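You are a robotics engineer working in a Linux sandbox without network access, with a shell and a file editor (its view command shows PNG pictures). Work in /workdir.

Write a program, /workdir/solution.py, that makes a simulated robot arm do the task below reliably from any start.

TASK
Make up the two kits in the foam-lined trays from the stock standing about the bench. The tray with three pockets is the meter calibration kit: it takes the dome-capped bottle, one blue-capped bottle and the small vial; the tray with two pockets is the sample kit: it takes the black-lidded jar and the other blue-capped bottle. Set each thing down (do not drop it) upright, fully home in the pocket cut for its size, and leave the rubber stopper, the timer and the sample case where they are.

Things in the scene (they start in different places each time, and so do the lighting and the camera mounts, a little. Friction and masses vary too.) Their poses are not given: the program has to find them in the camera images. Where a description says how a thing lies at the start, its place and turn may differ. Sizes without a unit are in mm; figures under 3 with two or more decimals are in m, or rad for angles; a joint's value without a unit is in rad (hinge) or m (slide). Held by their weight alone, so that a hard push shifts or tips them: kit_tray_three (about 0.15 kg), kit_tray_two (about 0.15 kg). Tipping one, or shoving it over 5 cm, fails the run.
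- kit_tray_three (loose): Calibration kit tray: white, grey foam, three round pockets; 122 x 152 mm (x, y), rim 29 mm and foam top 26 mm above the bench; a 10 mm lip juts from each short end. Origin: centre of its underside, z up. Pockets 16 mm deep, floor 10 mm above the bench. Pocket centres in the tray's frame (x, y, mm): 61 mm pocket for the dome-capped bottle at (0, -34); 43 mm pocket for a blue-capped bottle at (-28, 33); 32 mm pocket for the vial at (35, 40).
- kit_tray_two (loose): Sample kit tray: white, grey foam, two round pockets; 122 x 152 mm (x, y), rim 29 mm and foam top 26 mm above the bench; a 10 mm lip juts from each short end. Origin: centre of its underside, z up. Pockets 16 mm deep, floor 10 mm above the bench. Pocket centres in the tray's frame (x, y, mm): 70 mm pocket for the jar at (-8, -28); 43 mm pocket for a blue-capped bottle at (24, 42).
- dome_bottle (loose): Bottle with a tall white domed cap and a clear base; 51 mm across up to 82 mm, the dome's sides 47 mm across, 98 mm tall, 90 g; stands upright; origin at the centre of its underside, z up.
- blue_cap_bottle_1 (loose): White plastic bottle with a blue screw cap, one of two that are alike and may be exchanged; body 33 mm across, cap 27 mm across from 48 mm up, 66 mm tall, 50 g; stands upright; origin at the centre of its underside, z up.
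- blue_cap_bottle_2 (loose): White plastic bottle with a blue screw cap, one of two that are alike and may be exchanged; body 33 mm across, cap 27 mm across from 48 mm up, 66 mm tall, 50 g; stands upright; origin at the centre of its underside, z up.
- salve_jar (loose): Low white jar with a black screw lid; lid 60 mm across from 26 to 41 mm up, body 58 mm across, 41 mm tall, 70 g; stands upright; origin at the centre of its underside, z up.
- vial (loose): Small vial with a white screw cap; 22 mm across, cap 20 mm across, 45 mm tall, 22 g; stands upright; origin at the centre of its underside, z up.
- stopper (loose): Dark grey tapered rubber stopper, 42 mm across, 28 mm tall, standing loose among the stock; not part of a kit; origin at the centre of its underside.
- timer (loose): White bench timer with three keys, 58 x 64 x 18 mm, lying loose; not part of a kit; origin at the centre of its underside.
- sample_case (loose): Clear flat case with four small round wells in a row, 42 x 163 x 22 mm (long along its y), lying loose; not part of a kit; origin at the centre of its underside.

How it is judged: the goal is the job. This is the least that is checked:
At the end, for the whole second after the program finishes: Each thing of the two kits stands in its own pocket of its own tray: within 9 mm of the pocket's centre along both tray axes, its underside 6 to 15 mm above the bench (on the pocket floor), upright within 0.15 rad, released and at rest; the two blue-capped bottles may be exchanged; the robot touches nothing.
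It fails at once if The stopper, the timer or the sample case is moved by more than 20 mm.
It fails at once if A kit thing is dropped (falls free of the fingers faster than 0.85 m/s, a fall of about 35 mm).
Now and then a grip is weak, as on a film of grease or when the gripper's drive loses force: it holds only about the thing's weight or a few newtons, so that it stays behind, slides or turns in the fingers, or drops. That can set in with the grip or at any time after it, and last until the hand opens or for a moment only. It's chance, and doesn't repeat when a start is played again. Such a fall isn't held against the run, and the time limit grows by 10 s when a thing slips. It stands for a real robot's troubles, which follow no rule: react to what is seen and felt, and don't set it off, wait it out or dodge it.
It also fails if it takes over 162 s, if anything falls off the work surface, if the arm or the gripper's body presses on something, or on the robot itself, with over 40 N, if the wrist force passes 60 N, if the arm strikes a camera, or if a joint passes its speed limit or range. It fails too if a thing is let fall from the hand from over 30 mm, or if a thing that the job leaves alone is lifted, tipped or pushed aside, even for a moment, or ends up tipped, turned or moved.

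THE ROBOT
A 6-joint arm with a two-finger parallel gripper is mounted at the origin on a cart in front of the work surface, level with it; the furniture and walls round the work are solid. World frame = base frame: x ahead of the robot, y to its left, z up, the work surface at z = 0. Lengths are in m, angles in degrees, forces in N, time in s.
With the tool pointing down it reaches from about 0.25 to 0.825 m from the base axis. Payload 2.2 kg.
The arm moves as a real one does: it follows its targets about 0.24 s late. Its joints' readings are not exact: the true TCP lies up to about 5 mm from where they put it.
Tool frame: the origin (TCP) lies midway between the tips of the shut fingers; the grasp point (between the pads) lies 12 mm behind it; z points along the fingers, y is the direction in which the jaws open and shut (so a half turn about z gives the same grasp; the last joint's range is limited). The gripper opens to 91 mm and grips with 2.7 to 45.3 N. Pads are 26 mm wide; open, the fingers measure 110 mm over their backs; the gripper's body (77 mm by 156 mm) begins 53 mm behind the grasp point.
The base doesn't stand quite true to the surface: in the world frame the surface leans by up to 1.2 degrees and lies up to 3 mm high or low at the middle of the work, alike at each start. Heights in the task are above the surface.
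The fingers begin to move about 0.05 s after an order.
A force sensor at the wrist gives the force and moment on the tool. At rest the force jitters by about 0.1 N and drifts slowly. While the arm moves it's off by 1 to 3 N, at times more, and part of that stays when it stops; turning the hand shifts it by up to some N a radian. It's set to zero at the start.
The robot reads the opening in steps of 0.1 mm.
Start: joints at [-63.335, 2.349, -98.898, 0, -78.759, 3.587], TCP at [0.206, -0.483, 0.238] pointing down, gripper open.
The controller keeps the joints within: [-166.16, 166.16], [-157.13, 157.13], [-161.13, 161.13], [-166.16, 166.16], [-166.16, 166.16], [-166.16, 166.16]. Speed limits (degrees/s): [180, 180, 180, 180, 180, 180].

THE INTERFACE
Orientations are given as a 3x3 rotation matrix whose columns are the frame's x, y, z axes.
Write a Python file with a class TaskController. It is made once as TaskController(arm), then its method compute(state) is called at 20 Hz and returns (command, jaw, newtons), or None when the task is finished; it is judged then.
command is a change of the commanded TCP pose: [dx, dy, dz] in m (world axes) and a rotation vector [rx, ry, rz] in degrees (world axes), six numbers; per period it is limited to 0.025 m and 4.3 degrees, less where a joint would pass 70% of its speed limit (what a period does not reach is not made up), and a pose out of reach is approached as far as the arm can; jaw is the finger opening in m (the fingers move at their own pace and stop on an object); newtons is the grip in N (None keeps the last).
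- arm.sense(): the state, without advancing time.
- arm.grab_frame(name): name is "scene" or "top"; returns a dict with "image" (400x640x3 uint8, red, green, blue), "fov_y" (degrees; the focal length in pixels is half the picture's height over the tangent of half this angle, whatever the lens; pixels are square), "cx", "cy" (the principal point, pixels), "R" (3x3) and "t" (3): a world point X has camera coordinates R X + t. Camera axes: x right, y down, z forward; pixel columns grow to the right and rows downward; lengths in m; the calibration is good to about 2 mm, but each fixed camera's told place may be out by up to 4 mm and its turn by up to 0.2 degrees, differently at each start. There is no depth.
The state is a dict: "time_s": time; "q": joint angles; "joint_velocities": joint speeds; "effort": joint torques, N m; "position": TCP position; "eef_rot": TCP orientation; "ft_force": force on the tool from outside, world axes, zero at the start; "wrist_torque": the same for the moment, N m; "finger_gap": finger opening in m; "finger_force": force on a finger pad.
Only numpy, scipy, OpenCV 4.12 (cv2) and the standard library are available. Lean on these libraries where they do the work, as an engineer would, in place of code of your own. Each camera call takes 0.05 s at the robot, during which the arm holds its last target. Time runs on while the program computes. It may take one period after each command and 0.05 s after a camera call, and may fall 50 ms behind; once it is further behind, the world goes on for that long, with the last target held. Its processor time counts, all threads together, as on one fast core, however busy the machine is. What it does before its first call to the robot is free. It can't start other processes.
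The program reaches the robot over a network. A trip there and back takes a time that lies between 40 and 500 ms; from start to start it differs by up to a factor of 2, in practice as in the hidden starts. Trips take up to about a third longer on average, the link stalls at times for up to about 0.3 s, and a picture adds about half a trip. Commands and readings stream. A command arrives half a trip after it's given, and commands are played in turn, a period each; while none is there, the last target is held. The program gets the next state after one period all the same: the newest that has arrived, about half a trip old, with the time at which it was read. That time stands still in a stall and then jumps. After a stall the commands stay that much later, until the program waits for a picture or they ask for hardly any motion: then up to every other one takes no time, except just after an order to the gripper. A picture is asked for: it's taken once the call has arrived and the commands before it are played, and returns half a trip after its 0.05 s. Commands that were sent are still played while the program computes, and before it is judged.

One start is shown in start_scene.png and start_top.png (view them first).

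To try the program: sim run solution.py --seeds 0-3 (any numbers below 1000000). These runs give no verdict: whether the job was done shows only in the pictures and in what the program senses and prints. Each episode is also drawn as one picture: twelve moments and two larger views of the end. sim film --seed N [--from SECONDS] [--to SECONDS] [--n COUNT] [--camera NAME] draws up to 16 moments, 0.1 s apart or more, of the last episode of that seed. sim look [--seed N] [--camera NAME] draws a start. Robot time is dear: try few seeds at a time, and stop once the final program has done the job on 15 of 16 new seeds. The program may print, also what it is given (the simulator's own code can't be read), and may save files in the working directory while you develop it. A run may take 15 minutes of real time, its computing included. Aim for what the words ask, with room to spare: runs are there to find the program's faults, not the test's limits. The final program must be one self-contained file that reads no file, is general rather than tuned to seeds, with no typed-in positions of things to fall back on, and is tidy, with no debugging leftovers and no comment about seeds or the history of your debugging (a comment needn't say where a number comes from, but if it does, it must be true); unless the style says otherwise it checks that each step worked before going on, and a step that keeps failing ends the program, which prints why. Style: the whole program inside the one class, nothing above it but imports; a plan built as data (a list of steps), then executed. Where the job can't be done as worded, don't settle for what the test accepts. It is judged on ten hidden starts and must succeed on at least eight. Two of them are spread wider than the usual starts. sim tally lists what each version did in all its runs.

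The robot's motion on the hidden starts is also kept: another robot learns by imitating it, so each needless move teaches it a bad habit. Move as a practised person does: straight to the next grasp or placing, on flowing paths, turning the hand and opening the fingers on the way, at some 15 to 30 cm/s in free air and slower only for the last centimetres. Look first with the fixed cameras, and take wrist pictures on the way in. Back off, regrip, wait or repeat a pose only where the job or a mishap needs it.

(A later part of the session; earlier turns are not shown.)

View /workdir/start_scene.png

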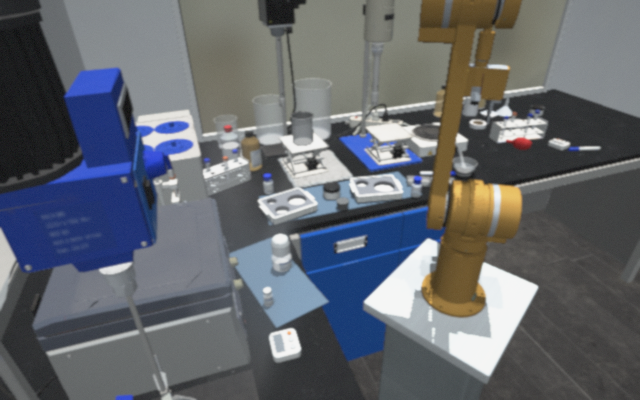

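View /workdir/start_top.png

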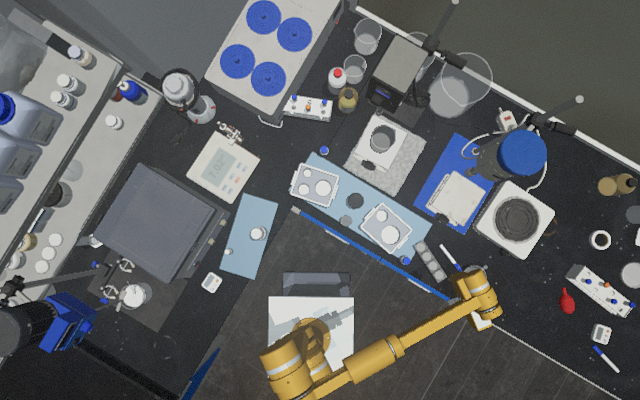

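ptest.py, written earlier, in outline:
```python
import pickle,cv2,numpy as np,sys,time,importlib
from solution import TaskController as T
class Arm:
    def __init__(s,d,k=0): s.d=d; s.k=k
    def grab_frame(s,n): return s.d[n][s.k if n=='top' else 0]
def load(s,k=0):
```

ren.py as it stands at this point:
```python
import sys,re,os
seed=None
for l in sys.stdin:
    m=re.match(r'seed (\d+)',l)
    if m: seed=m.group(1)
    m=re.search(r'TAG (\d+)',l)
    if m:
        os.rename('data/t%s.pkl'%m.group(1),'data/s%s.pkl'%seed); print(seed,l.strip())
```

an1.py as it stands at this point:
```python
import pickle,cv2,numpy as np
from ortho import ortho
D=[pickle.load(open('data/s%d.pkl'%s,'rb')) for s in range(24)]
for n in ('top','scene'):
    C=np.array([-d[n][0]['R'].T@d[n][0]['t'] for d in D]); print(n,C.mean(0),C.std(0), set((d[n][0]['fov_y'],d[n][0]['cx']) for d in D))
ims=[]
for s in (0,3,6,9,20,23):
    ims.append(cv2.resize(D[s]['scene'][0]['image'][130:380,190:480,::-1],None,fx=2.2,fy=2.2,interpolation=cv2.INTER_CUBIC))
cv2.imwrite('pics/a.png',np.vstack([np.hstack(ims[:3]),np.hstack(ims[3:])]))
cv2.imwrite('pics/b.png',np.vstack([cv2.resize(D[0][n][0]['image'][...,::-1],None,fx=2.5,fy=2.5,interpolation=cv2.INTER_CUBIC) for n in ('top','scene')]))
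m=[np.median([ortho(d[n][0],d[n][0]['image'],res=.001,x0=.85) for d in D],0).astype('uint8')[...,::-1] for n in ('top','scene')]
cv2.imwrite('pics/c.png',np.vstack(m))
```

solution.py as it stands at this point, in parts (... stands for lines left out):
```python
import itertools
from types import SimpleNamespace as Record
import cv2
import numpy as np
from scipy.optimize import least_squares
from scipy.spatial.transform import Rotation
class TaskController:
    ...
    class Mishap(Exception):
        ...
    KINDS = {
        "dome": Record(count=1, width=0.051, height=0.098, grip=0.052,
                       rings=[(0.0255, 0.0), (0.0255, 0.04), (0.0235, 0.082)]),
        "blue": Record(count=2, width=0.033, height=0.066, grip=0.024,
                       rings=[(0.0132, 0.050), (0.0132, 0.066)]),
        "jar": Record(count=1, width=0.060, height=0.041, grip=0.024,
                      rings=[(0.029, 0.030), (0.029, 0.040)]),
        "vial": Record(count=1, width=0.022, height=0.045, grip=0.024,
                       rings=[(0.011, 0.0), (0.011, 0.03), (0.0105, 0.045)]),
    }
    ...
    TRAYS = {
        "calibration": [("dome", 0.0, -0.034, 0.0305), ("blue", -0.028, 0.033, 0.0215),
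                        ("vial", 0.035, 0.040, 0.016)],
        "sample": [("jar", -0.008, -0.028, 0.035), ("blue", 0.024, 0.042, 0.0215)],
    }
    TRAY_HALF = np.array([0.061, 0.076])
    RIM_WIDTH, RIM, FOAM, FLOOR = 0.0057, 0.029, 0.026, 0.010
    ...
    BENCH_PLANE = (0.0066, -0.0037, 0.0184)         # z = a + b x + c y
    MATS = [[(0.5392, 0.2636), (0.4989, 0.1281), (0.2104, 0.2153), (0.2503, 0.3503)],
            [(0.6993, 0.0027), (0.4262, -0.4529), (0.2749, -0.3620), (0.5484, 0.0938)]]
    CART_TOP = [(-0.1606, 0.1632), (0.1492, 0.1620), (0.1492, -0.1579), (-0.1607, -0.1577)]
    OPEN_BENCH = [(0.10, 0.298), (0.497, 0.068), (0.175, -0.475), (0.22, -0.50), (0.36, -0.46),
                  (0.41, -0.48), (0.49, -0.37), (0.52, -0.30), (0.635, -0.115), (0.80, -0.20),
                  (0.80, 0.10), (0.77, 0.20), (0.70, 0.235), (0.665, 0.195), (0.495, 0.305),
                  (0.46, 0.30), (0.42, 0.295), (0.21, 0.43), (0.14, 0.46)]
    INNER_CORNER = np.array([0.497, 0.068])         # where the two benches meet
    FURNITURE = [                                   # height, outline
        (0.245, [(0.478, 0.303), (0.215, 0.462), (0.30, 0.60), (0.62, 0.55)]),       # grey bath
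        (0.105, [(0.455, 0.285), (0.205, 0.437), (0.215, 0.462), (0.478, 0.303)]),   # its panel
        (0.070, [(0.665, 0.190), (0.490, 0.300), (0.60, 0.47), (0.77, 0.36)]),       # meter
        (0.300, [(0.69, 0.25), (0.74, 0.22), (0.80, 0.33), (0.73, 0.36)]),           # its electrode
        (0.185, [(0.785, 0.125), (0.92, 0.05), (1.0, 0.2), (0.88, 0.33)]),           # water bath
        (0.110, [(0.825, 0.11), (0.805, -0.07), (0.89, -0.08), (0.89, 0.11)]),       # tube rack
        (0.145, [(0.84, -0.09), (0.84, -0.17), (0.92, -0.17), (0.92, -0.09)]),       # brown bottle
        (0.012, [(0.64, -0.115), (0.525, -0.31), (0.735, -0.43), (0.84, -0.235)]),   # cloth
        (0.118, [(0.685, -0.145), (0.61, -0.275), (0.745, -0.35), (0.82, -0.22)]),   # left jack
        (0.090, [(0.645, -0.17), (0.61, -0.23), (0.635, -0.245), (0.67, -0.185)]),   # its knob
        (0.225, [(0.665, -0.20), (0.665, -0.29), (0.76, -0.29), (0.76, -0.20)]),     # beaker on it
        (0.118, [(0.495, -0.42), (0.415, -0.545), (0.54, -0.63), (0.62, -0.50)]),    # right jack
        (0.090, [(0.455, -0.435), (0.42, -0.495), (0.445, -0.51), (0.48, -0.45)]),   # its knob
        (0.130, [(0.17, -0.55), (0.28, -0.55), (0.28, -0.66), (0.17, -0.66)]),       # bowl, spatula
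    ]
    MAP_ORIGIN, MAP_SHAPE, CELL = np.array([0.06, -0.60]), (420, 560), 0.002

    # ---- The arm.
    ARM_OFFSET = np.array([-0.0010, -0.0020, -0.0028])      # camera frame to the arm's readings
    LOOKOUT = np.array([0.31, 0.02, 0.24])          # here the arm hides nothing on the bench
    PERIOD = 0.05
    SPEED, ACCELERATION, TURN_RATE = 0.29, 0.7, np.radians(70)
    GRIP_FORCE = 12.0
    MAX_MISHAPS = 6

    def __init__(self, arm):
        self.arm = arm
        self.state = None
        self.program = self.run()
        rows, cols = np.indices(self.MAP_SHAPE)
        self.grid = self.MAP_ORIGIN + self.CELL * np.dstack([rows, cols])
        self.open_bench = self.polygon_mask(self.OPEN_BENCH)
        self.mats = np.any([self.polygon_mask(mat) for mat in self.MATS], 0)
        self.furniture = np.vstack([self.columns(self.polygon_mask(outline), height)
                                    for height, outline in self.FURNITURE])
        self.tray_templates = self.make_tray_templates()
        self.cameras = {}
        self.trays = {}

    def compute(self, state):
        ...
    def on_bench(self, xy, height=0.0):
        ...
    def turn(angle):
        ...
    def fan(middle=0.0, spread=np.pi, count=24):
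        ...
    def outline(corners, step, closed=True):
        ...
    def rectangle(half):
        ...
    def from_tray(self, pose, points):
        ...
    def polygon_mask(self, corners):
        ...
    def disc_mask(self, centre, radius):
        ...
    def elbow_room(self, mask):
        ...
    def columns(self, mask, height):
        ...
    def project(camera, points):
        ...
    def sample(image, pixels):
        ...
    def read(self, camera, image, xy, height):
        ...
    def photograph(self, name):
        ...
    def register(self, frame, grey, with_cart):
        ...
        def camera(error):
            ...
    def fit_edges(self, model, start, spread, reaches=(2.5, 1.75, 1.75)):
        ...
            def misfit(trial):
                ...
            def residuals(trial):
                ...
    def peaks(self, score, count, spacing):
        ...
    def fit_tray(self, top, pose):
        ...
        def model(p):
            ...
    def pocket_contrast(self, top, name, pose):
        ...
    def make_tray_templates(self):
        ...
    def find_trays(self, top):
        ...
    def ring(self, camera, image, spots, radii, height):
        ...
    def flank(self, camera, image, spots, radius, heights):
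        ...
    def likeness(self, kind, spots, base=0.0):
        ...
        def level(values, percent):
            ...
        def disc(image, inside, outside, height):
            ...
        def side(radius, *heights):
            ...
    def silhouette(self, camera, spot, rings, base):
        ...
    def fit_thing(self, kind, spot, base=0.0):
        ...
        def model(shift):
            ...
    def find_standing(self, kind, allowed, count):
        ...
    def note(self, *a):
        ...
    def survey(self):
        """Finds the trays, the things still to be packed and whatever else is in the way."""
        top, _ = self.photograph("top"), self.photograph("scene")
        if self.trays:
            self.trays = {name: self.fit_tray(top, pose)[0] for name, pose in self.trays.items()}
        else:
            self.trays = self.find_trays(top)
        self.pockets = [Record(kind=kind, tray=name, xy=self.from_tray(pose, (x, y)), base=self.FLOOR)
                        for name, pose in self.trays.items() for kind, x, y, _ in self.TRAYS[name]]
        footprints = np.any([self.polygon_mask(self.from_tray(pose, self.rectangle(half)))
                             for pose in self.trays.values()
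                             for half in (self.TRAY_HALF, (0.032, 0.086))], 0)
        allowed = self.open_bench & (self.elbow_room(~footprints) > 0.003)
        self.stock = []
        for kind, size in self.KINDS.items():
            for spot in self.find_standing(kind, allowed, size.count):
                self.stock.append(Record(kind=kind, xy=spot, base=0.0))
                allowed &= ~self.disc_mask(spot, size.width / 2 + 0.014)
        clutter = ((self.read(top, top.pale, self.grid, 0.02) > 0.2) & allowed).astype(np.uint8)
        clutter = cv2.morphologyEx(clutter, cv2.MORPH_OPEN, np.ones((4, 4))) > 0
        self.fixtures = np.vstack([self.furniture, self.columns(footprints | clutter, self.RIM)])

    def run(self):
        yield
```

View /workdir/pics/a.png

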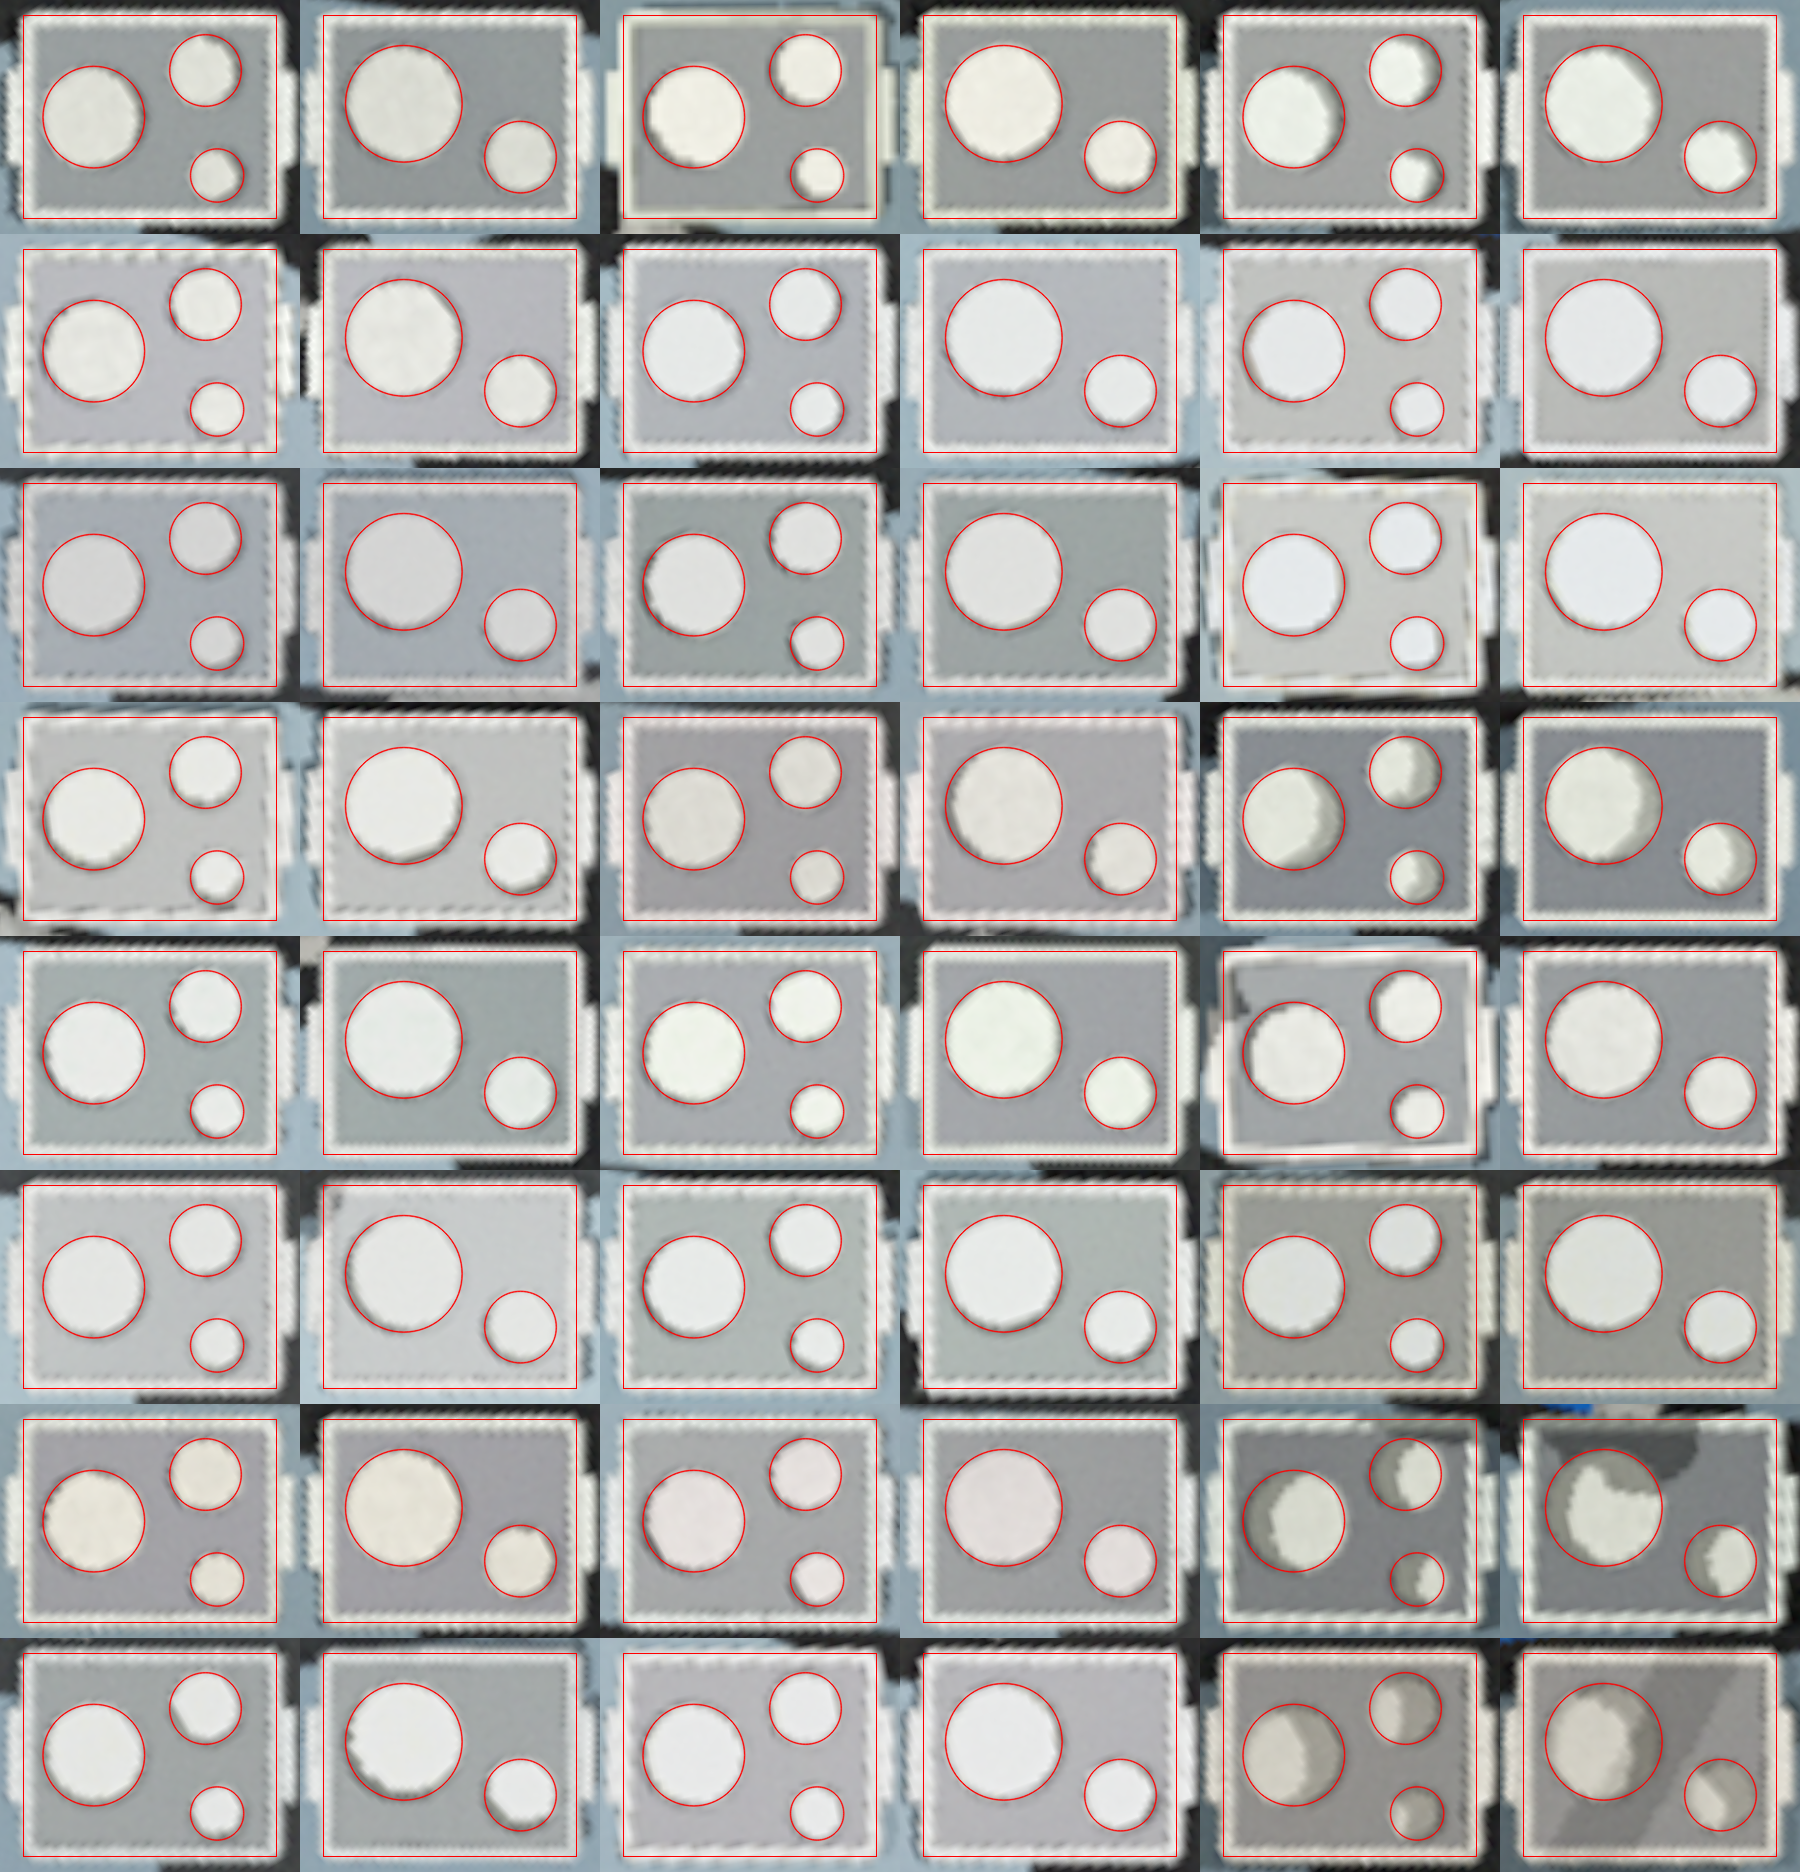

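```bash
cd /workdir; python3 - <<'E'
s=open('solution.py').read()
s=s[:s.index("    def run(self)")]
s=s.replace("for half in (self.TRAY_HALF, (0.032, 0.086))]","for half in (self.TRAY_HALF + 0.002, (0.032, 0.087))]")
s=s.replace("        self.trays = {}\n","        self.trays = {}\n        self.jaw = self.FULL_OPENING\n        self.held = None\n")
s=s.replace("    GRIP_FORCE = 12.0\n","    GRIP_FORCE, FULL_OPENING = 12.0, 0.091\n    WRIST_ANGLES = np.radians(np.arange(-150, 151, 10))\n")
s+='''    # ------------------------------------------------------------------ keeping clear

    def obstacles(self, things):
        """Rows of x, y and top for the given things, each standing on its spot."""
        rays = np.vstack([self.fan(), 0.5 * self.fan(count=8)])
        return np.vstack([np.empty((0, 3))] + [
            self.on_bench(t.xy + rays * self.KINDS[t.kind].width / 2,
                          t.base + self.KINDS[t.kind].height) for t in things])

    @staticmethod
    def hand_boxes(opening):
        """The hand as boxes in the tool frame: middle x, half x, half y, height over the tips."""
        return [(0.0, 0.014, opening / 2 + 0.011, 0.0),
                (0.0, 0.016, opening / 2 + 0.020, 0.045),
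                (0.0, 0.026, 0.079, 0.063),
                (-0.038, 0.017, 0.018, 0.060)]

    def sideways_gaps(self, xy, yaws, boxes, obstacles):
        """For each box: its level distance from each obstacle at each pose, and its height."""
        dx, dy = (obstacles[:, k] - xy[..., k, None] for k in (0, 1))
        cos, sin = np.cos(yaws)[:, None], np.sin(yaws)[:, None]
        x, y = dx * cos + dy * sin, np.abs(dy * cos - dx * sin)
        for middle, half_x, half_y, height in boxes:
            yield np.hypot(np.maximum(np.abs(x - middle) - half_x, 0),
                           np.maximum(y - half_y, 0)), height

    def clearance(self, tips, yaws, opening, obstacles):
        """Room round the hand at each yaw. Passing just over a thing counts as room too."""
        obstacles = obstacles[np.hypot(*(obstacles[:, :2] - tips[:2]).T) < 0.125]
        room = np.full(len(yaws), 0.04)
        for gap, height in self.sideways_gaps(tips[:2], yaws, self.hand_boxes(opening), obstacles):
            above = 3 * np.maximum(tips[2] + height - obstacles[:, 2], 0)
            room = np.minimum(room, np.hypot(gap, above).min(1, initial=1.0))
        return room

    def safe_heights(self, route, yaws, opening):
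        """The lowest the fingertips may be at each point of a route."""
        obstacles = np.vstack([self.fixtures, self.obstacles(self.stock + self.packed)])
        close = np.linalg.norm(obstacles[:, None, :2] - route[::4], axis=2).min(1) < 0.12
        obstacles = obstacles[close]
        boxes = self.hand_boxes(opening)
        lowest = self.on_bench(route, 0.045)[:, 2]
        if self.held:
            size = self.KINDS[self.held]
            boxes.append((0.0, size.width / 2, size.width / 2, -size.grip - 0.006))
            lowest += size.grip
        for gap, height in self.sideways_gaps(route, yaws, boxes, obstacles):
            tops = np.where(gap < 0.012, obstacles[:, 2], -1).max(1, initial=-1)
            lowest = np.maximum(lowest, tops - height + 0.014)
        return lowest

    # ------------------------------------------------------------------ planning

    def tips_at(self, place):
        """Where the fingertips are when they hold a thing standing at this place."""
        return self.on_bench(place.xy, place.base + self.KINDS[place.kind].grip)

    def opening_for(self, place):
        spare = 0.018 if place.base else 0.026
        return min(self.KINDS[place.kind].width + spare, self.FULL_OPENING)

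    @staticmethod
    def bearing(xy):
        """Angle of the arm's first joint with the fingertips over xy."""
        return np.arctan2(xy[1], xy[0]) + np.arcsin(0.0325 / np.hypot(*xy[:2]))

    def make_plan(self):
        """Chooses the order and the hand's turns for short, roomy moves; returns the steps."""
        empty = [p for p in self.pockets if not any(p.name == q.name for q in self.packed)]
        places = self.stock + empty
        yaws = [self.bearing(p.xy) - self.WRIST_ANGLES for p in places]
        fixed = np.vstack([self.fixtures, self.obstacles(self.packed)])
        groups = [self.obstacles([p]) for p in places] + [fixed]
        room = np.array([[self.clearance(self.tips_at(p), yaws[i], self.opening_for(p), group)
                          for group in groups] for i, p in enumerate(places)])
        crowding = 0.3 * np.clip(1 - room / 0.025, 0, 1) ** 2 + 3 * np.clip(1 - room / 0.007, 0, 1)
        crowding[np.arange(len(places)), np.arange(len(places))] = 0
        wrist_turn = np.abs(self.WRIST_ANGLES[:, None] - self.WRIST_ANGLES)

        def leg(xy, yaw, wrist, j):
            turning = np.abs(np.subtract.outer(yaw, yaws[j])) + wrist
            return np.linalg.norm(places[j].xy - xy) + 0.03 * turning + 0.01 * turning ** 2

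        wrist_now = self.bearing(self.target) - self.yaw
        first = [leg(self.target[:2], self.yaw, np.abs(self.WRIST_ANGLES - wrist_now), j)
                 for j in range(len(places))]
        legs = [[leg(p.xy, yaws[i], wrist_turn, j) for j in range(len(places))]
                for i, p in enumerate(places)]
        count, best = len(self.stock), (np.inf, [], [])
        for pockets in itertools.permutations(range(count, len(places)), count):
            if any(places[i].kind != places[j].kind for i, j in enumerate(pockets)):
                continue
            for order in itertools.permutations(range(count)):
                stops = [k for i in order for k in (i, pockets[i])]
                present, choices, cost = set(range(count)) | {len(places)}, [], None
                for n, stop in enumerate(stops):
                    present ^= {stop}
                    if n:
                        options = cost[:, None] + legs[stops[n - 1]][stop]
                        choices.append(options.argmin(0))
                    cost = (options.min(0) if n else first[stop]) + crowding[stop, list(present)].max(0)
                if cost.min() < best[0]:
                    turns = [cost.argmin()]
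                    for choice in reversed(choices):
                        turns.insert(0, choice[turns[0]])
                    best = (cost.min(), stops, turns)
        self.note("plan cost", best[0], [round(1000 * room[s, -1, t]) for s, t in zip(*best[1:])])
        return [Record(do=self.pick if stop < count else self.place, at=places[stop],
                       yaw=yaws[stop][turn]) for stop, turn in zip(*best[1:])]

    # ------------------------------------------------------------------ moving

    def attitude(self, yaw):
        """The tool square to the bench, its x axis along yaw."""
        _, b, c = self.BENCH_PLANE
        return (Rotation.from_rotvec([c, -b, 0]) * Rotation.from_euler("z", yaw)
                * Rotation.from_euler("x", np.pi))

    def tips(self):
        """Where the fingertips are, by the arm's readings."""
        return np.asarray(self.state["position"]) - self.ARM_OFFSET

    def force(self):
        return np.asarray(self.state["ft_force"])

    def command(self, target, yaw):
        attitude = self.attitude(yaw)
        change = np.r_[target - self.target, (attitude * self.aim.inv()).as_rotvec(degrees=True)]
        self.target, self.yaw, self.aim = np.array(target), yaw, attitude
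        return change

    def pause(self, seconds):
        for _ in range(round(seconds / self.PERIOD)):
            yield np.zeros(6)

    def wait_for(self, condition, seconds):
        """Holds still until the condition is met; False if it is not met in time."""
        deadline = self.state["time_s"] + seconds
        while not condition():
            if self.state["time_s"] > deadline:
                return False
            yield np.zeros(6)
        return True

    def route(self, start, end):
        """Level route; with a thing in the hand it stays over the bench."""
        share = np.linspace(0, 1, 41)[:, None]
        middle = (start + end) / 2
        for pull in np.linspace(0, 1.6, 9) if self.held else [0]:
            bend = middle + pull * (self.INNER_CORNER + [0.06, 0.015] - middle)
            route = (1 - share) ** 2 * start + 2 * share * (1 - share) * bend + share ** 2 * end
            room = self.bench_room[tuple(np.round((route - self.MAP_ORIGIN) / self.CELL).astype(int).T)]
            if room.min() >= min(0.03, room[0] - 0.003, room[-1] - 0.003):
                break
        return route

    def arch(self, goal, yaw, opening, rise):
        """Path to the goal: straight up by at least rise, over in an arch, straight down."""
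        start, share = self.target, np.linspace(0, 1, 41)
        route = self.route(start[:2], goal[:2])
        length = np.linalg.norm(np.diff(route, axis=0), axis=1).sum()
        turned = np.clip((share - 0.05) / 0.9, 0, 1)
        yaws = self.yaw + (yaw - self.yaw) * (turned + turned ** 2 * (3 - 2 * turned)) / 2
        lowest = self.safe_heights(route, yaws, opening)
        near = share * length < 0.035
        leave = max(lowest[near].max(), start[2] + rise)
        enter = max(lowest[near[::-1]].max(), goal[2])
        u = np.linspace(0, 1, 121)
        along = u ** 2 * (3 - 2 * u)
        ends, belly = leave * (1 - u) ** 3 + enter * u ** 3, 3 * u * (1 - u)
        needed = ((np.interp(along, share, lowest) - ends)[1:-1] / belly[1:-1]).max()
        spring = 0.015 + 0.07 * length
        crown = max(needed, min(leave, enter) + spring, (leave + enter) / 2 + spring / 2)
        controls = max(crown, leave), max(crown, enter + spring / 2)
        heights = ends + belly * (controls[0] * (1 - u) + controls[1] * u)
        path = np.c_[np.interp(along, share, route[:, 0]), np.interp(along, share, route[:, 1]),
                     heights, np.interp(along, share, yaws)]
        return np.vstack([np.r_[start, self.yaw], path, np.r_[goal, yaw]])

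    def timed(self, path, end_speed):
        """Poses one period apart along a path: brisk in free air, slow at its two ends."""
        metric = [1, 1, 1, 0.02]
        run = np.r_[0, np.cumsum(np.linalg.norm(np.diff(path, axis=0) * metric, axis=1) + 1e-9)]
        even, step = np.linspace(0, run[-1], max(int(run[-1] / 0.001), 8), retstep=True)
        path = np.column_stack([np.interp(even, run, column) for column in path.T])
        heading = np.gradient(path, step, axis=0)
        bend = np.linalg.norm(np.gradient(heading[:, :3], step, axis=0), axis=1)
        bend = np.convolve(np.pad(bend, 7), np.ones(15) / 15, "valid")
        speed = np.min([np.full(len(even), self.SPEED), np.sqrt(self.ACCELERATION / (bend + 1e-6)),
                        self.TURN_RATE / (np.abs(heading[:, 3]) + 1e-6),
                        0.03 + 4 * even, end_speed + 3 * (run[-1] - even)], 0)
        speed[[0, -1]] = 0.005
        ramp = 2 * self.ACCELERATION * even
        squared = np.minimum.accumulate(speed ** 2 - ramp) + ramp
        speed = np.sqrt(np.minimum.accumulate((squared + ramp)[::-1])[::-1] - ramp)
        times = np.r_[0, np.cumsum(2 * step / (speed[1:] + speed[:-1]))]
        ticks = np.linspace(0, times[-1], int(np.ceil(times[-1] / self.PERIOD)) + 1)[1:]
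        return np.column_stack([np.interp(ticks, times, column) for column in path.T])

    def shift(self, offset, end_speed=0.03):
        """A straight move."""
        here = np.r_[self.target, self.yaw]
        for pose in self.timed(np.array([here, here + np.r_[offset, 0]]), end_speed):
            yield self.command(pose[:3], pose[3])

    def travel(self, goal, yaw, opening, end_speed):
        """Arches over to the goal, setting the fingers on the way; ends early on a touch."""
        rise, self.rise = self.rise, 0.0
        clear_of_thing = self.target[2] + rise
        forces = [self.force()]
        for pose in self.timed(self.arch(goal, yaw, max(opening, self.jaw), rise), end_speed):
            if not self.held and self.tips()[2] > clear_of_thing - 0.02 and pose[2] > clear_of_thing:
                self.jaw = opening
            yield self.command(pose[:3], pose[3])
            self.check_grip()
            forces.append(self.force())
            self.free_force = np.median(forces[-24:-4] or forces, 0)
            if len(forces) > 24 and np.linalg.norm(self.force() - self.free_force) > 5:
                return False
        return True

    # ------------------------------------------------------------------ steps

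    def check_grip(self):
        if self.held and self.state["finger_gap"] < self.KINDS[self.held].width - 0.008:
            raise self.Mishap(f"the {self.held} slipped out of the fingers")

    def pick(self, step):
        size = self.KINDS[step.at.kind]
        if not (yield from self.travel(self.tips_at(step.at), step.yaw, self.opening_for(step.at), 0.03)):
            raise self.Mishap(f"touched something on the way to the {step.at.kind}")
        yield from self.pause(0.15)
        self.jaw, self.rise = 0.0, size.height - size.grip + 0.004
        yield from self.wait_for(lambda: self.state["finger_force"] > 0.5 * self.GRIP_FORCE
                                 or self.state["finger_gap"] < size.width - 0.008, 2.0)
        self.note("grasp", step.at.kind, step.at.xy, self.tips() - self.tips_at(step.at),
                  self.state["finger_gap"], self.state["finger_force"], self.force() - self.free_force)
        if abs(self.state["finger_gap"] - size.width) > 0.006:
            raise self.Mishap(f"the fingers did not close on the {step.at.kind}")
        self.stock = [thing for thing in self.stock if thing is not step.at]
        self.held = step.at.kind

    def place(self, step):
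        size, home = self.KINDS[step.at.kind], self.tips_at(step.at)

        def pressing():
            return self.force()[2] - self.free_force[2] > 2.0

        yield from self.travel(home - [0, 0, 0.001], step.yaw, size.width, 0.012)
        for _ in range(4):
            if (yield from self.wait_for(pressing, 0.9)):
                break
            self.note("creep")
            yield from self.shift([0, 0, -0.0015])
        self.note("place", step.at.name, step.at.xy, self.tips() - home, self.target - home,
                  self.state["finger_gap"], self.force() - self.free_force)
        self.held, self.jaw = None, self.opening_for(step.at)
        self.rise = size.height - size.grip + 0.008
        self.packed.append(step.at)
        yield from self.wait_for(lambda: self.state["finger_gap"] > size.width + 0.002, 2.0)

    def withdraw(self, _=None):
        yaw = self.yaw + np.clip(self.bearing(self.LOOKOUT) - self.bearing(self.target), -0.5, 0.5)
        yield from self.travel(self.LOOKOUT, self.bearing(self.LOOKOUT) - self.bearing(self.target) + self.yaw, self.jaw, 0.1)
        yield from self.pause(0.2)

    def run(self):
        rotation = np.asarray(self.state["eef_rot"])
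        self.target, self.aim = self.tips(), Rotation.from_matrix(rotation)
        self.yaw, self.rise = np.arctan2(rotation[1, 0], rotation[0, 0]), 0.0
        self.packed = []
        self.survey()
        for _ in range(self.MAX_MISHAPS):
            try:
                for step in self.make_plan():
                    yield from step.do(step)
                yield from self.withdraw()
                self.survey()
                return
            except self.Mishap as mishap:
                print(mishap, self.state["time_s"])
                self.held, self.jaw = None, self.FULL_OPENING
                yield from self.withdraw()
                self.survey()
                self.stock = [t for t in self.stock if sum(p.kind == t.kind for p in self.packed) < self.KINDS[t.kind].count]
'''
s=s.replace('Record(kind=kind, tray=name, xy=','Record(kind=kind, name=f"{kind} pocket of the {name} tray",\n                               xy=')
s=s.replace("        self.mats = np","        self.bench_room = self.elbow_room(~self.polygon_mask(self.FLOOR_GAP))\n        self.mats = np")
s=s.replace("    INNER_CORNER = ","    FLOOR_GAP = [(0.0, 0.356), (0.497, 0.068), (0.10, -0.60), (0.0, -0.60)]\n    INNER_CORNER = ")
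s=s.replace("for spot in self.find_standing(kind, allowed, size.count):","wanted = size.count - sum(p.kind == kind for p in self.packed)\n            for spot in self.find_standing(kind, allowed, wanted):")
s=s.replace("        self.trays = {}\n","        self.trays = {}\n        self.packed = []\n")
open('solution.py','w').write(s)
E
cat > devtail.py <<'E'


import pickle
np.set_printoptions(suppress=True, precision=4, linewidth=170)
_Base = TaskController
class _Arm:
    def __init__(s, arm, o): s.arm=arm; s.o=o
    def sense(s): return s.arm.sense()
    def grab_frame(s, n):
        f=s.arm.grab_frame(n); s.o.pics.append((n,s.o.state,f,len(s.o.log))); return f
class TaskController(_Base):
    def __init__(s, arm):
        s.log=[]; s.pics=[]; super().__init__(_Arm(arm,s))
    def note(s,*a): print('%.2f'%s.state['time_s'],*a)
    def compute(s, st):
        c=None
        try:
            c=super().compute(st)
            s.log.append((st,s.target.copy(),s.yaw,s.jaw,s.held)); return c
        finally:
            if c is None:
                tag='%08d'%(abs(s.pics[0][2]['t'][0])*1e9); print('TAG',tag)
                pickle.dump((s.log,s.pics,s.pockets,s.trays),open('/workdir/runs/t%s.pkl'%tag,'wb'))
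E
mkdir -p runs
cat > go.sh <<'E'
cat solution.py devtail.py $2 > dev.py
sim run dev.py --seeds $1 > out.txt 2>&1
python3 - <<'P'
import re,os,time
for l in open('out.txt'):
    m=re.match(r'seed (\d+)',l)
    if m: seed=m.group(1)
    m=re.search(r'TAG (\d+)',l)
    if m:
        n='runs/r%s.pkl'%seed
        if os.path.exists(n): os.rename(n,'runs/old%s_%d.pkl'%(seed,time.time()))
        os.rename('runs/t%s.pkl'%m.group(1),n)
P
cat out.txt | tee -a all_out.txt
E
cat > fake.py <<'E'
# kinematic dry run: no simulator
from ptest import *
import matplotlib
E
python3 - <<'E'
from ptest import *
from scipy.spatial.transform import Rotation as Ro
for s in range(24):
    c=load(s); st=dict(pickle.load(open('data/s%d.pkl'%s,'rb'))['st']); c.state=st
    R=st['eef_rot']; c.target=c.tips(); c.aim=Ro.from_matrix(R); c.yaw=np.arctan2(R[1,0],R[0,0]); c.survey(); t=time.process_time(); plan=c.make_plan(); tp=time.process_time()-t
    T_=0; zs=[]; rise=0; tm=0
    for st in plan:
        k=c.KINDS[st.at.kind]; t=time.process_time(); P=c.timed(c.arch(c.tips_at(st.at),st.yaw,c.opening_for(st.at),rise),.02); tm=max(tm,time.process_time()-t); T_+=len(P)*.05; zs.append(int(P[:,2].max()*1000)); c.target=P[-1,:3]; c.yaw=P[-1,3]; rise=k.height-k.grip+.005
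        if st.do==c.pick: c.held=st.at.kind; c.stock=[x for x in c.stock if x is not st.at]
        else: c.held=None; c.packed.append(st.at)
    print(s,'%.2f %.3f %.1f'%(tp,tm,T_),*c.notes[-1],[p.at.kind for p in plan[::2]],zs,[int(np.degrees(p.yaw)) for p in plan])
E
```

```text
0 0.12 0.009 23.7 plan cost 2.5055710727500125 [12, 14, 40, 40, 35, 14, 37, 14, 23, 13] ['blue', 'dome', 'blue', 'vial', 'jar'] [240, 92, 120, 128, 128, 99, 98, 133, 135, 128] [-52, -45, -38, -32, -32, -75, -84, -109, -94, -104]
1 0.11 0.013 24.8 plan cost 5.7336806182796165 [39, 40, 27, 13, 20, 14, 2, 13, 25, 13] ['dome', 'jar', 'blue', 'vial', 'blue'] [240, 118, 123, 96, 96, 99, 104, 117, 96, 109] [-27, 3, 36, 60, 76, 62, 54, 22, 0, -40]
2 0.11 0.009 23.7 plan cost 2.3752654449578516 [23, 14, 22, 14, 40, 14, 32, 40, 34, 14] ['blue', 'blue', 'vial', 'dome', 'jar'] [240, 93, 100, 98, 98, 133, 121, 126, 129, 162] [-57, -48, -48, -44, -38, -48, -60, -61, -51, -104]
3 0.14 0.012 23.9 plan cost 2.659614153113515 [21, 14, 40, 14, 34, 13, 11, 13, 36, 40] ['blue', 'blue', 'jar', 'vial', 'dome'] [240, 93, 103, 99, 98, 132, 87, 110, 122, 156] [-68, -80, -82, -83, -103, -104, -110, -138, -121, -117]
4 0.11 0.012 25.6 plan cost 3.257854694966047 [30, 14, 12, 14, 27, 13, 22, 13, 38, 40] ['blue', 'vial', 'blue', 'jar', 'dome'] [240, 94, 92, 95, 100, 99, 101, 148, 121, 124] [-59, -73, -64, -37, -3, 15, 60, 60, 76, 89]
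5 0.10 0.008 24.1 plan cost 2.6948268015939623 [28, 14, 28, 13, 17, 13, 24, 13, 40, 40] ['vial', 'blue', 'blue', 'jar', 'dome'] [240, 91, 90, 107, 120, 110, 96, 97, 121, 157] [-57, -34, -28, -23, 24, 27, 41, 46, 50, 47]
6 0.11 0.010 24.4 plan cost 2.874738477370159 [40, 40, 25, 14, 19, 14, 26, 14, 38, 13] ['dome', 'jar', 'vial', 'blue', 'blue'] [240, 153, 128, 98, 79, 165, 103, 102, 135, 94] [-54, -42, -53, -55, -43, -97, -85, -95, -101, -118]
7 0.11 0.009 22.6 plan cost 2.2624924014541135 [19, 14, 20, 13, 40, 13, 22, 14, 40, 40] ['vial', 'blue', 'jar', 'blue', 'dome'] [240, 91, 126, 93, 95, 131, 90, 91, 120, 135] [-79, -52, -33, -25, -5, -10, -18, -33, -33, -51]
8 0.12 0.011 24.2 plan cost 2.5706991081052597 [40, 40, 21, 14, 18, 14, 23, 14, 29, 14] ['dome', 'blue', 'vial', 'blue', 'jar'] [240, 137, 130, 102, 107, 163, 98, 97, 140, 122] [-49, -23, -23, -58, -69, -87, -75, -76, -83, -94]
9 0.14 0.013 25.2 plan cost 4.150969173869415 [33, 14, 20, 14, 22, 14, 5, 14, 22, 40] ['vial', 'jar', 'blue', 'blue', 'dome'] [240, 91, 77, 95, 96, 98, 124, 120, 124, 178] [-14, 34, 85, 87, 74, 62, 63, 53, 57, 66]
10 0.14 0.010 25.2 plan cost 3.1300415368745997 [9, 14, 27, 14, 40, 40, 31, 14, 24, 14] ['vial', 'blue', 'dome', 'blue', 'jar'] [240, 152, 94, 109, 126, 160, 129, 93, 91, 128] [68, 69, 68, 82, 94, 85, 85, 81, 87, 83]
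11 0.11 0.011 25.3 plan cost 5.19088317315387 [30, 13, 31, 13, 2, 13, 36, 40, 33, 12] ['blue', 'blue', 'vial', 'dome', 'jar'] [240, 90, 108, 96, 138, 168, 127, 160, 132, 127] [-20, 9, 47, 54, 61, 20, 37, 37, 35, 33]
12 0.13 0.011 25.3 plan cost 3.094899851964512 [29, 14, 18, 14, 38, 14, 11, 13, 36, 40] ['vial', 'blue', 'blue', 'jar', 'dome'] [240, 92, 95, 108, 109, 94, 133, 154, 126, 160] [-69, -73, -85, -92, -90, -88, -86, -99, -83, -90]
13 0.13 0.013 24.2 plan cost 2.762776957885885 [22, 14, 14, 14, 26, 14, 17, 13, 27, 40] ['blue', 'blue', 'vial', 'jar', 'dome'] [240, 94, 117, 98, 98, 98, 77, 97, 128, 163] [-59, -52, -37, -38, -43, -42, -33, -19, -4, -60]
14 0.12 0.011 23.8 plan cost 2.497456146746434 [38, 14, 40, 14, 35, 13, 33, 13, 40, 40] ['vial', 'blue', 'jar', 'blue', 'dome'] [240, 91, 91, 93, 99, 163, 91, 96, 125, 160] [-50, -48, -34, -41, 6, 0, -7, 2, 11, -37]
15 0.12 0.012 25.8 plan cost 3.1223592800478155 [24, 14, 16, 14, 32, 40, 32, 14, 31, 14] ['vial', 'blue', 'dome', 'blue', 'jar'] [240, 115, 98, 97, 127, 160, 129, 99, 94, 129] [-57, -49, -34, -46, -41, -62, -63, -87, -60, -95]
16 0.12 0.011 24.1 plan cost 2.6799220494323976 [26, 13, 40, 14, 40, 14, 25, 14, 40, 40] ['blue', 'vial', 'jar', 'blue', 'dome'] [240, 92, 92, 95, 101, 119, 93, 98, 123, 155] [-36, -34, -30, -53, -53, -76, -84, -91, -94, -102]
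17 0.11 0.010 24.0 plan cost 2.4005776720803076 [20, 14, 20, 40, 19, 14, 33, 14, 24, 14] ['blue', 'dome', 'vial', 'blue', 'jar'] [240, 93, 120, 123, 133, 161, 95, 163, 97, 158] [-78, -77, -70, -87, -120, -112, -114, -100, -84, -85]
18 0.13 0.015 25.6 plan cost 3.3282195054856145 [27, 14, 10, 14, 29, 13, 21, 14, 24, 40] ['blue', 'blue', 'jar', 'vial', 'dome'] [240, 92, 125, 96, 97, 98, 102, 123, 120, 156] [-60, -58, -54, -46, -42, 0, 55, 20, 44, 42]
19 0.11 0.012 23.6 plan cost 2.573832862219562 [25, 14, 21, 14, 15, 14, 18, 14, 22, 40] ['jar', 'blue', 'vial', 'blue', 'dome'] [240, 152, 91, 93, 97, 154, 118, 94, 120, 155] [-108, -93, -102, -100, -93, -98, -88, -87, -78, -85]
20 0.12 0.010 23.8 plan cost 2.661168774202193 [18, 15, 19, 14, 20, 13, 14, 14, 24, 40] ['vial', 'blue', 'jar', 'blue', 'dome'] [240, 90, 89, 106, 99, 101, 97, 98, 123, 158] [-99, -87, -88, -98, -102, -103, -103, -107, -113, -115]
21 0.12 0.014 25.1 plan cost 5.154708517445145 [21, 13, 39, 13, 14, 13, 2, 12, 40, 40] ['blue', 'blue', 'vial', 'jar', 'dome'] [240, 93, 109, 96, 98, 98, 100, 170, 121, 124] [32, 41, 49, 54, 53, 20, 49, 25, 46, 57]
22 0.12 0.014 23.8 plan cost 2.5364887677080175 [30, 14, 15, 14, 28, 14, 32, 14, 19, 40] ['vial', 'blue', 'jar', 'blue', 'dome'] [240, 94, 98, 106, 94, 95, 93, 95, 132, 165] [-72, -73, -74, -84, -91, -91, -100, -96, -96, -101]
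23 0.11 0.011 22.9 plan cost 2.3533883266653493 [26, 14, 27, 14, 36, 40, 40, 14, 32, 14] ['vial', 'blue', 'dome', 'jar', 'blue'] [240, 114, 96, 96, 123, 125, 129, 96, 91, 93] [-61, -57, -48, -54, -69, -60, -75, -95, -94, -109]
```

```bash
cd /workdir; python3 - <<'E'
s=open('solution.py').read()
a=s.index("        count, best = len(self.stock)"); b=s.index('        self.note("plan cost"')
s=s[:a]+'''        count = len(self.stock)

        def crowding_along(stops):
            present = set(range(count)) | {len(places)}
            for stop in stops:
                present ^= {stop}
                yield crowding[stop, list(present)].max(0)

        def least_cost(stops):
            spots = np.array([self.target[:2]] + [places[stop].xy for stop in stops])
            return (np.hypot(*np.diff(spots, axis=0).T).sum()
                    + sum(cost.min() for cost in crowding_along(stops)))

        def best_turns(stops):
            total, choices = first[stops[0]], []
            for n, cost in enumerate(crowding_along(stops)):
                if n:
                    options = total[:, None] + legs[stops[n - 1]][stops[n]]
                    choices.append(options.argmin(0))
                    total = options.min(0)
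                total = total + cost
            turns = [total.argmin()]
            for choice in reversed(choices):
                turns.insert(0, choice[turns[0]])
            return total.min(), stops, turns

        orders = [[stop for i in order for stop in (i, pockets[i])]
                  for pockets in itertools.permutations(range(count, len(places)), count)
                  if all(places[i].kind == places[j].kind for i, j in enumerate(pockets))
                  for order in itertools.permutations(range(count))]
        best = min(map(best_turns, sorted(orders, key=least_cost)[:30]))
'''+s[b:]
s=s.replace("np.arange(-150, 151, 10)","np.arange(-150, 151, 5)")
s=s.replace('''        (0.105, [(0.455, 0.285), (0.205, 0.437), (0.215, 0.462), (0.478, 0.303)]),   # its panel
''','''        (0.105, [(0.462, 0.298), (0.214, 0.449), (0.215, 0.462), (0.478, 0.303)]),   # its panel
        (0.100, [(0.429, 0.300), (0.409, 0.312), (0.419, 0.330), (0.439, 0.318)]),   # and knobs
        (0.100, [(0.361, 0.342), (0.341, 0.354), (0.351, 0.372), (0.371, 0.360)]),
''')
open('solution.py','w').write(s)
E
time bash go.sh 0-3
```

```text
seed 0: ran (38.66 s, 0.37 s of it while the program computed)
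  peaks (forces smoothed over 0.04 s; joint_speed as a share of its limit): {'wrist_N': 15.98, 'joint_speed': 0.29}
  printed:
    0.00 dome [0.86 0.44]
    0.00 blue [1.24 1.19 0.01]
    0.00 jar [0.99 0.59]
    0.00 vial [0.97 0.17]
    0.00 plan cost 2.467235536606605 [14, 14, 40, 40, 40, 14, 40, 14, 25, 13]
    4.03 grasp blue [ 0.4135 -0.4213] [ 0.0003 -0.0003  0.0009] 0.031509999999999996 11.996505832917137 [-0.3701 -0.0017  0.0762]
    6.88 place blue pocket of the sample tray [ 0.4355 -0.246 ] [ 0.0002 -0.0004  0.0009] [ 0.     0.    -0.001] 0.031509999999999996 [-1.3667  0.3425  5.3406]
    10.32 grasp dome [ 0.5392 -0.1165] [ 0.0003 -0.0004  0.0012] 0.046032 11.93170980930745 [0.056  0.6697 1.2078]
    13.22 place dome pocket of the calibration tray [0.5699 0.0445] [ 0.0003 -0.0006  0.0007] [ 0.     0.    -0.001] 0.046032 [-0.4243 -0.224   2.2495]
    16.82 grasp blue [0.4132 0.175 ] [ 0.0004 -0.0004  0.0012] 0.031921 11.999396510859697 [-0.2054 -0.1435  1.0799]
    19.80 place blue pocket of the calibration tray [0.5804 0.1163] [ 0.0005 -0.0002  0.0007] [ 0.     0.    -0.001] 0.031921 [0.1032 0.5351 2.1875]
    22.88 grasp vial [0.4769 0.1934] [ 0.0004 -0.0006  0.0012] 0.020276 12.123418192007307 [-0.1931  0.1256  0.7071]
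    26.27 place vial pocket of the calibration tray [0.638  0.0899] [ 0.0003 -0.0004  0.0008] [ 0.     0.    -0.001] 0.020276 [-0.5216 -0.0036  2.7189]
    29.88 grasp jar [ 0.619  -0.0844] [ 0.0003 -0.0002  0.0014] 0.05754 11.836203313109763 [0.029  0.3515 0.2717]
    33.51 place jar pocket of the sample tray [ 0.3787 -0.2981] [ 0.0001 -0.0008  0.0024] [ 0.     0.    -0.001] 0.05754 [-0.6293  0.6823  7.1817]
    36.32 dome [0.22]
    36.32 blue [0.01]
    36.32 jar [0.58]
    36.32 vial [0.23]
    TAG 40253249
seed 1: ran (38.32 s, 0.39 s of it while the program computed)
  peaks (forces smoothed over 0.04 s; joint_speed as a share of its limit): {'wrist_N': 15.84, 'joint_speed': 0.3}
  printed:
    0.00 dome [0.85 0.45]
    0.00 blue [1.32 1.24 0.01]
    0.00 jar [1.03 0.58]
    0.00 vial [0.91 0.26]
    0.00 plan cost 4.191634604302638 [40, 40, 23, 13, 22, 14, 5, 13, 25, 13]
    3.98 grasp dome [ 0.4274 -0.3747] [ 0.0001 -0.0005  0.001 ] 0.046169 12.673085905880725 [-0.6837 -0.218   0.4574]
    6.58 place dome pocket of the calibration tray [ 0.4739 -0.2689] [ 0.0001 -0.0005  0.0009] [ 0.     0.    -0.001] 0.046169 [-0.2197  0.0905  2.7883]
    10.14 grasp jar [ 0.5991 -0.0736] [ 0.0005 -0.0004  0.0014] 0.057677 11.937598632521258 [-0.0164  0.2781  1.1347]
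    12.83 place jar pocket of the sample tray [0.5859 0.0745] [ 0.0003 -0.0006  0.0009] [ 0.     0.    -0.001] 0.057677 [-0.4814 -0.1702  2.4716]
    16.10 grasp blue [0.5203 0.2202] [ 0.0003 -0.0004  0.0011] 0.031373 12.004809362988453 [-0.36   -0.0517  0.6786]
    18.94 place blue pocket of the sample tray [0.6508 0.1158] [ 0.0005 -0.0001  0.0008] [ 0.     0.    -0.001] 0.031373 [-0.4107 -0.1633  2.7903]
    22.74 grasp vial [0.3537 0.3069] [ 0.0004 -0.0004  0.0012] 0.020276 12.020472555705055 [0.0942 0.1453 0.8398]
    26.79 place vial pocket of the calibration tray [ 0.5112 -0.196 ] [ 0.0002 -0.0004  0.0019] [ 0.     0.    -0.001] 0.020276 [-0.4357  0.4562  3.5271]
    30.28 grasp blue [ 0.7006 -0.0445] [ 0.0004 -0.0004  0.0013] 0.031373 12.02312323555816 [-0.0963 -0.3075  0.3424]
    33.55 place blue pocket of the calibration tray [ 0.448 -0.201] [ 0.0001 -0.0007  0.0027] [ 0.     0.    -0.001] 0.031373 [-1.2635  1.1822  5.6795]
    36.05 dome [0.18]
    36.05 blue [0.01]
    36.05 jar [0.61]
    36.05 vial [0.27]
    TAG 47934128
seed 2: ran (37.25 s, 0.4 s of it while the program computed)
  peaks (forces smoothed over 0.04 s; joint_speed as a share of its limit): {'wrist_N': 10.21, 'joint_speed': 0.23}
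  printed:
    0.00 dome [0.83 0.6 ]
    0.00 blue [1.24 1.23 0.01]
    0.00 jar [1.05 0.6 ]
    0.00 vial [0.99 0.28]
    0.00 plan cost 2.3710810833543006 [24, 14, 23, 14, 40, 14, 32, 40, 40, 14]
    3.75 grasp blue [ 0.3325 -0.2988] [ 0.0003 -0.0003  0.0009] 0.032195 12.003539965342043 [ 0.4093 -0.1448  0.7405]
    7.09 creep
    7.35 place blue pocket of the sample tray [ 0.5116 -0.2048] [ 0.0005 -0.0005  0.0002] [ 0.      0.     -0.0025] 0.032195 [-0.4292  0.172   3.0154]
    10.34 grasp blue [ 0.5808 -0.1232] [ 0.0003 -0.0005  0.0013] 0.031098999999999998 11.999514746195246 [-0.5211 -0.278   1.0126]
    13.34 place blue pocket of the calibration tray [0.5723 0.1228] [ 0.0003 -0.0004  0.0006] [ 0.     0.    -0.001] 0.031098999999999998 [-0.5381 -0.6116  2.9756]
    16.23 grasp vial [0.4602 0.1458] [ 0.0004 -0.0005  0.0012] 0.020276 12.003282312248302 [ 0.1021 -0.1919  1.0436]
    19.45 place vial pocket of the calibration tray [0.6309 0.0988] [ 0.0003 -0.0004  0.0006] [ 0.     0.    -0.001] 0.020276 [-0.1876  0.1553  2.0678]
    22.49 grasp dome [ 0.7002 -0.0369] [ 0.0003 -0.0005  0.0012] 0.046169 12.621705395293006 [0.678  0.2213 0.6649]
    25.20 place dome pocket of the calibration tray [0.5648 0.0506] [ 0.0006 -0.0005  0.0017] [ 0.     0.    -0.001] 0.046032 [-1.1131 -0.1359  6.4225]
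    28.49 grasp jar [0.4    0.1822] [ 0.0003 -0.0004  0.0011] 0.057402999999999996 11.729875392411486 [-0.1166 -0.0827  0.491 ]
    32.80 place jar pocket of the sample tray [ 0.4399 -0.2328] [ 0.0003 -0.0007  0.0018] [ 0.     0.    -0.001] 0.057402999999999996 [-0.796   0.6468  7.9711]
    35.25 dome [0.31]
    35.25 blue [0.01]
    35.25 jar [0.59]
    35.25 vial [0.29]
    TAG 35774151
seed 3: ran (44.64 s, 0.47 s of it while the program computed)
  peaks (forces smoothed over 0.04 s; joint_speed as a share of its limit): {'wrist_N': 26.8, 'joint_speed': 0.4}
  printed:
    0.00 dome [0.83 0.34]
    0.00 blue [1.23 1.21 0.01]
    0.00 jar [0.84 0.67]
    0.00 vial [1.   0.18]
    0.00 plan cost 2.6074463141283117 [21, 14, 40, 14, 40, 13, 19, 14, 40, 40]
    4.08 grasp blue [ 0.4173 -0.3721] [ 0.0002 -0.0004  0.0009] 0.030962 11.998602017470859 [-0.6523  0.0053  0.24  ]
    the blue slipped out of the fingers 5.0667
    7.21 dome [0.83 0.22]
    7.21 blue [1.24 1.21 0.  ]
    7.21 jar [0.86 0.58]
    7.21 vial [0.99 0.23]
    7.21 plan cost 2.5064247656096827 [40, 13, 40, 13, 19, 14, 40, 40, 21, 14]
    10.93 grasp blue [ 0.4653 -0.056 ] [ 0.0002 -0.0004  0.0009] 0.032195 12.360461910866434 [ 0.2735  0.3448 -0.1559]
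    14.44 creep
    14.88 place blue pocket of the sample tray [0.5995 0.142 ] [ 0.0003 -0.0004 -0.0004] [ 0.      0.     -0.0025] 0.032057999999999996 [-0.9393 -0.3832  3.4126]
    17.95 grasp jar [0.6839 0.044 ] [ 0.0009 -0.0003  0.0018] 0.057129 12.028525134637675 [ 0.3203 -0.4599  1.6662]
    20.90 place jar pocket of the sample tray [0.5295 0.1099] [ 0.0005 -0.0007  0.0022] [ 0.     0.    -0.001] 0.057129 [-1.5286 -1.1024  9.9507]
    23.79 grasp vial [0.4753 0.2322] [ 0.0001 -0.0002  0.0012] 0.020276 11.95103071120684 [-0.1315 -0.0699  0.6963]
    27.20 place vial pocket of the calibration tray [ 0.4833 -0.1985] [ 0.0003 -0.0004  0.0058] [ 0.     0.    -0.001] 0.018906 [-0.7804  0.6051  3.3825]
    30.50 grasp dome [ 0.6163 -0.0511] [ 0.0003 -0.0004  0.0012] 0.046306 12.115056016583416 [0.1059 0.2183 0.6073]
    33.55 place dome pocket of the calibration tray [ 0.4321 -0.2624] [ 0.0004 -0.0005  0.002 ] [ 0.     0.    -0.001] 0.046306 [-0.5729  1.0786  9.4109]
    36.75 grasp blue [ 0.4161 -0.3702] [ 0.0002 -0.0006  0.0012] 0.030688 12.008564213316504 [-0.0065 -0.5067  0.7656]
    39.95 place blue pocket of the calibration tray [ 0.4204 -0.1908] [ 0.0002 -0.0004  0.0012] [ 0.     0.    -0.001] 0.030688 [-1.073  -0.0617  4.814 ]
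    42.45 dome [0.23]
    42.45 blue [0.]
    42.45 jar [0.61]
    42.45 vial [0.2]
    TAG 44585229
seed 0 drawn, picture: /workdir/pics/film_32_0.png
seed 1 drawn, picture: /workdir/pics/film_32_1.png
seed 2 drawn, picture: /workdir/pics/film_32_2.png
seed 3 drawn, picture: /workdir/pics/film_32_3.png
4 run

real	3m45.962s
user	0m0.105s
sys	0m0.065s
```

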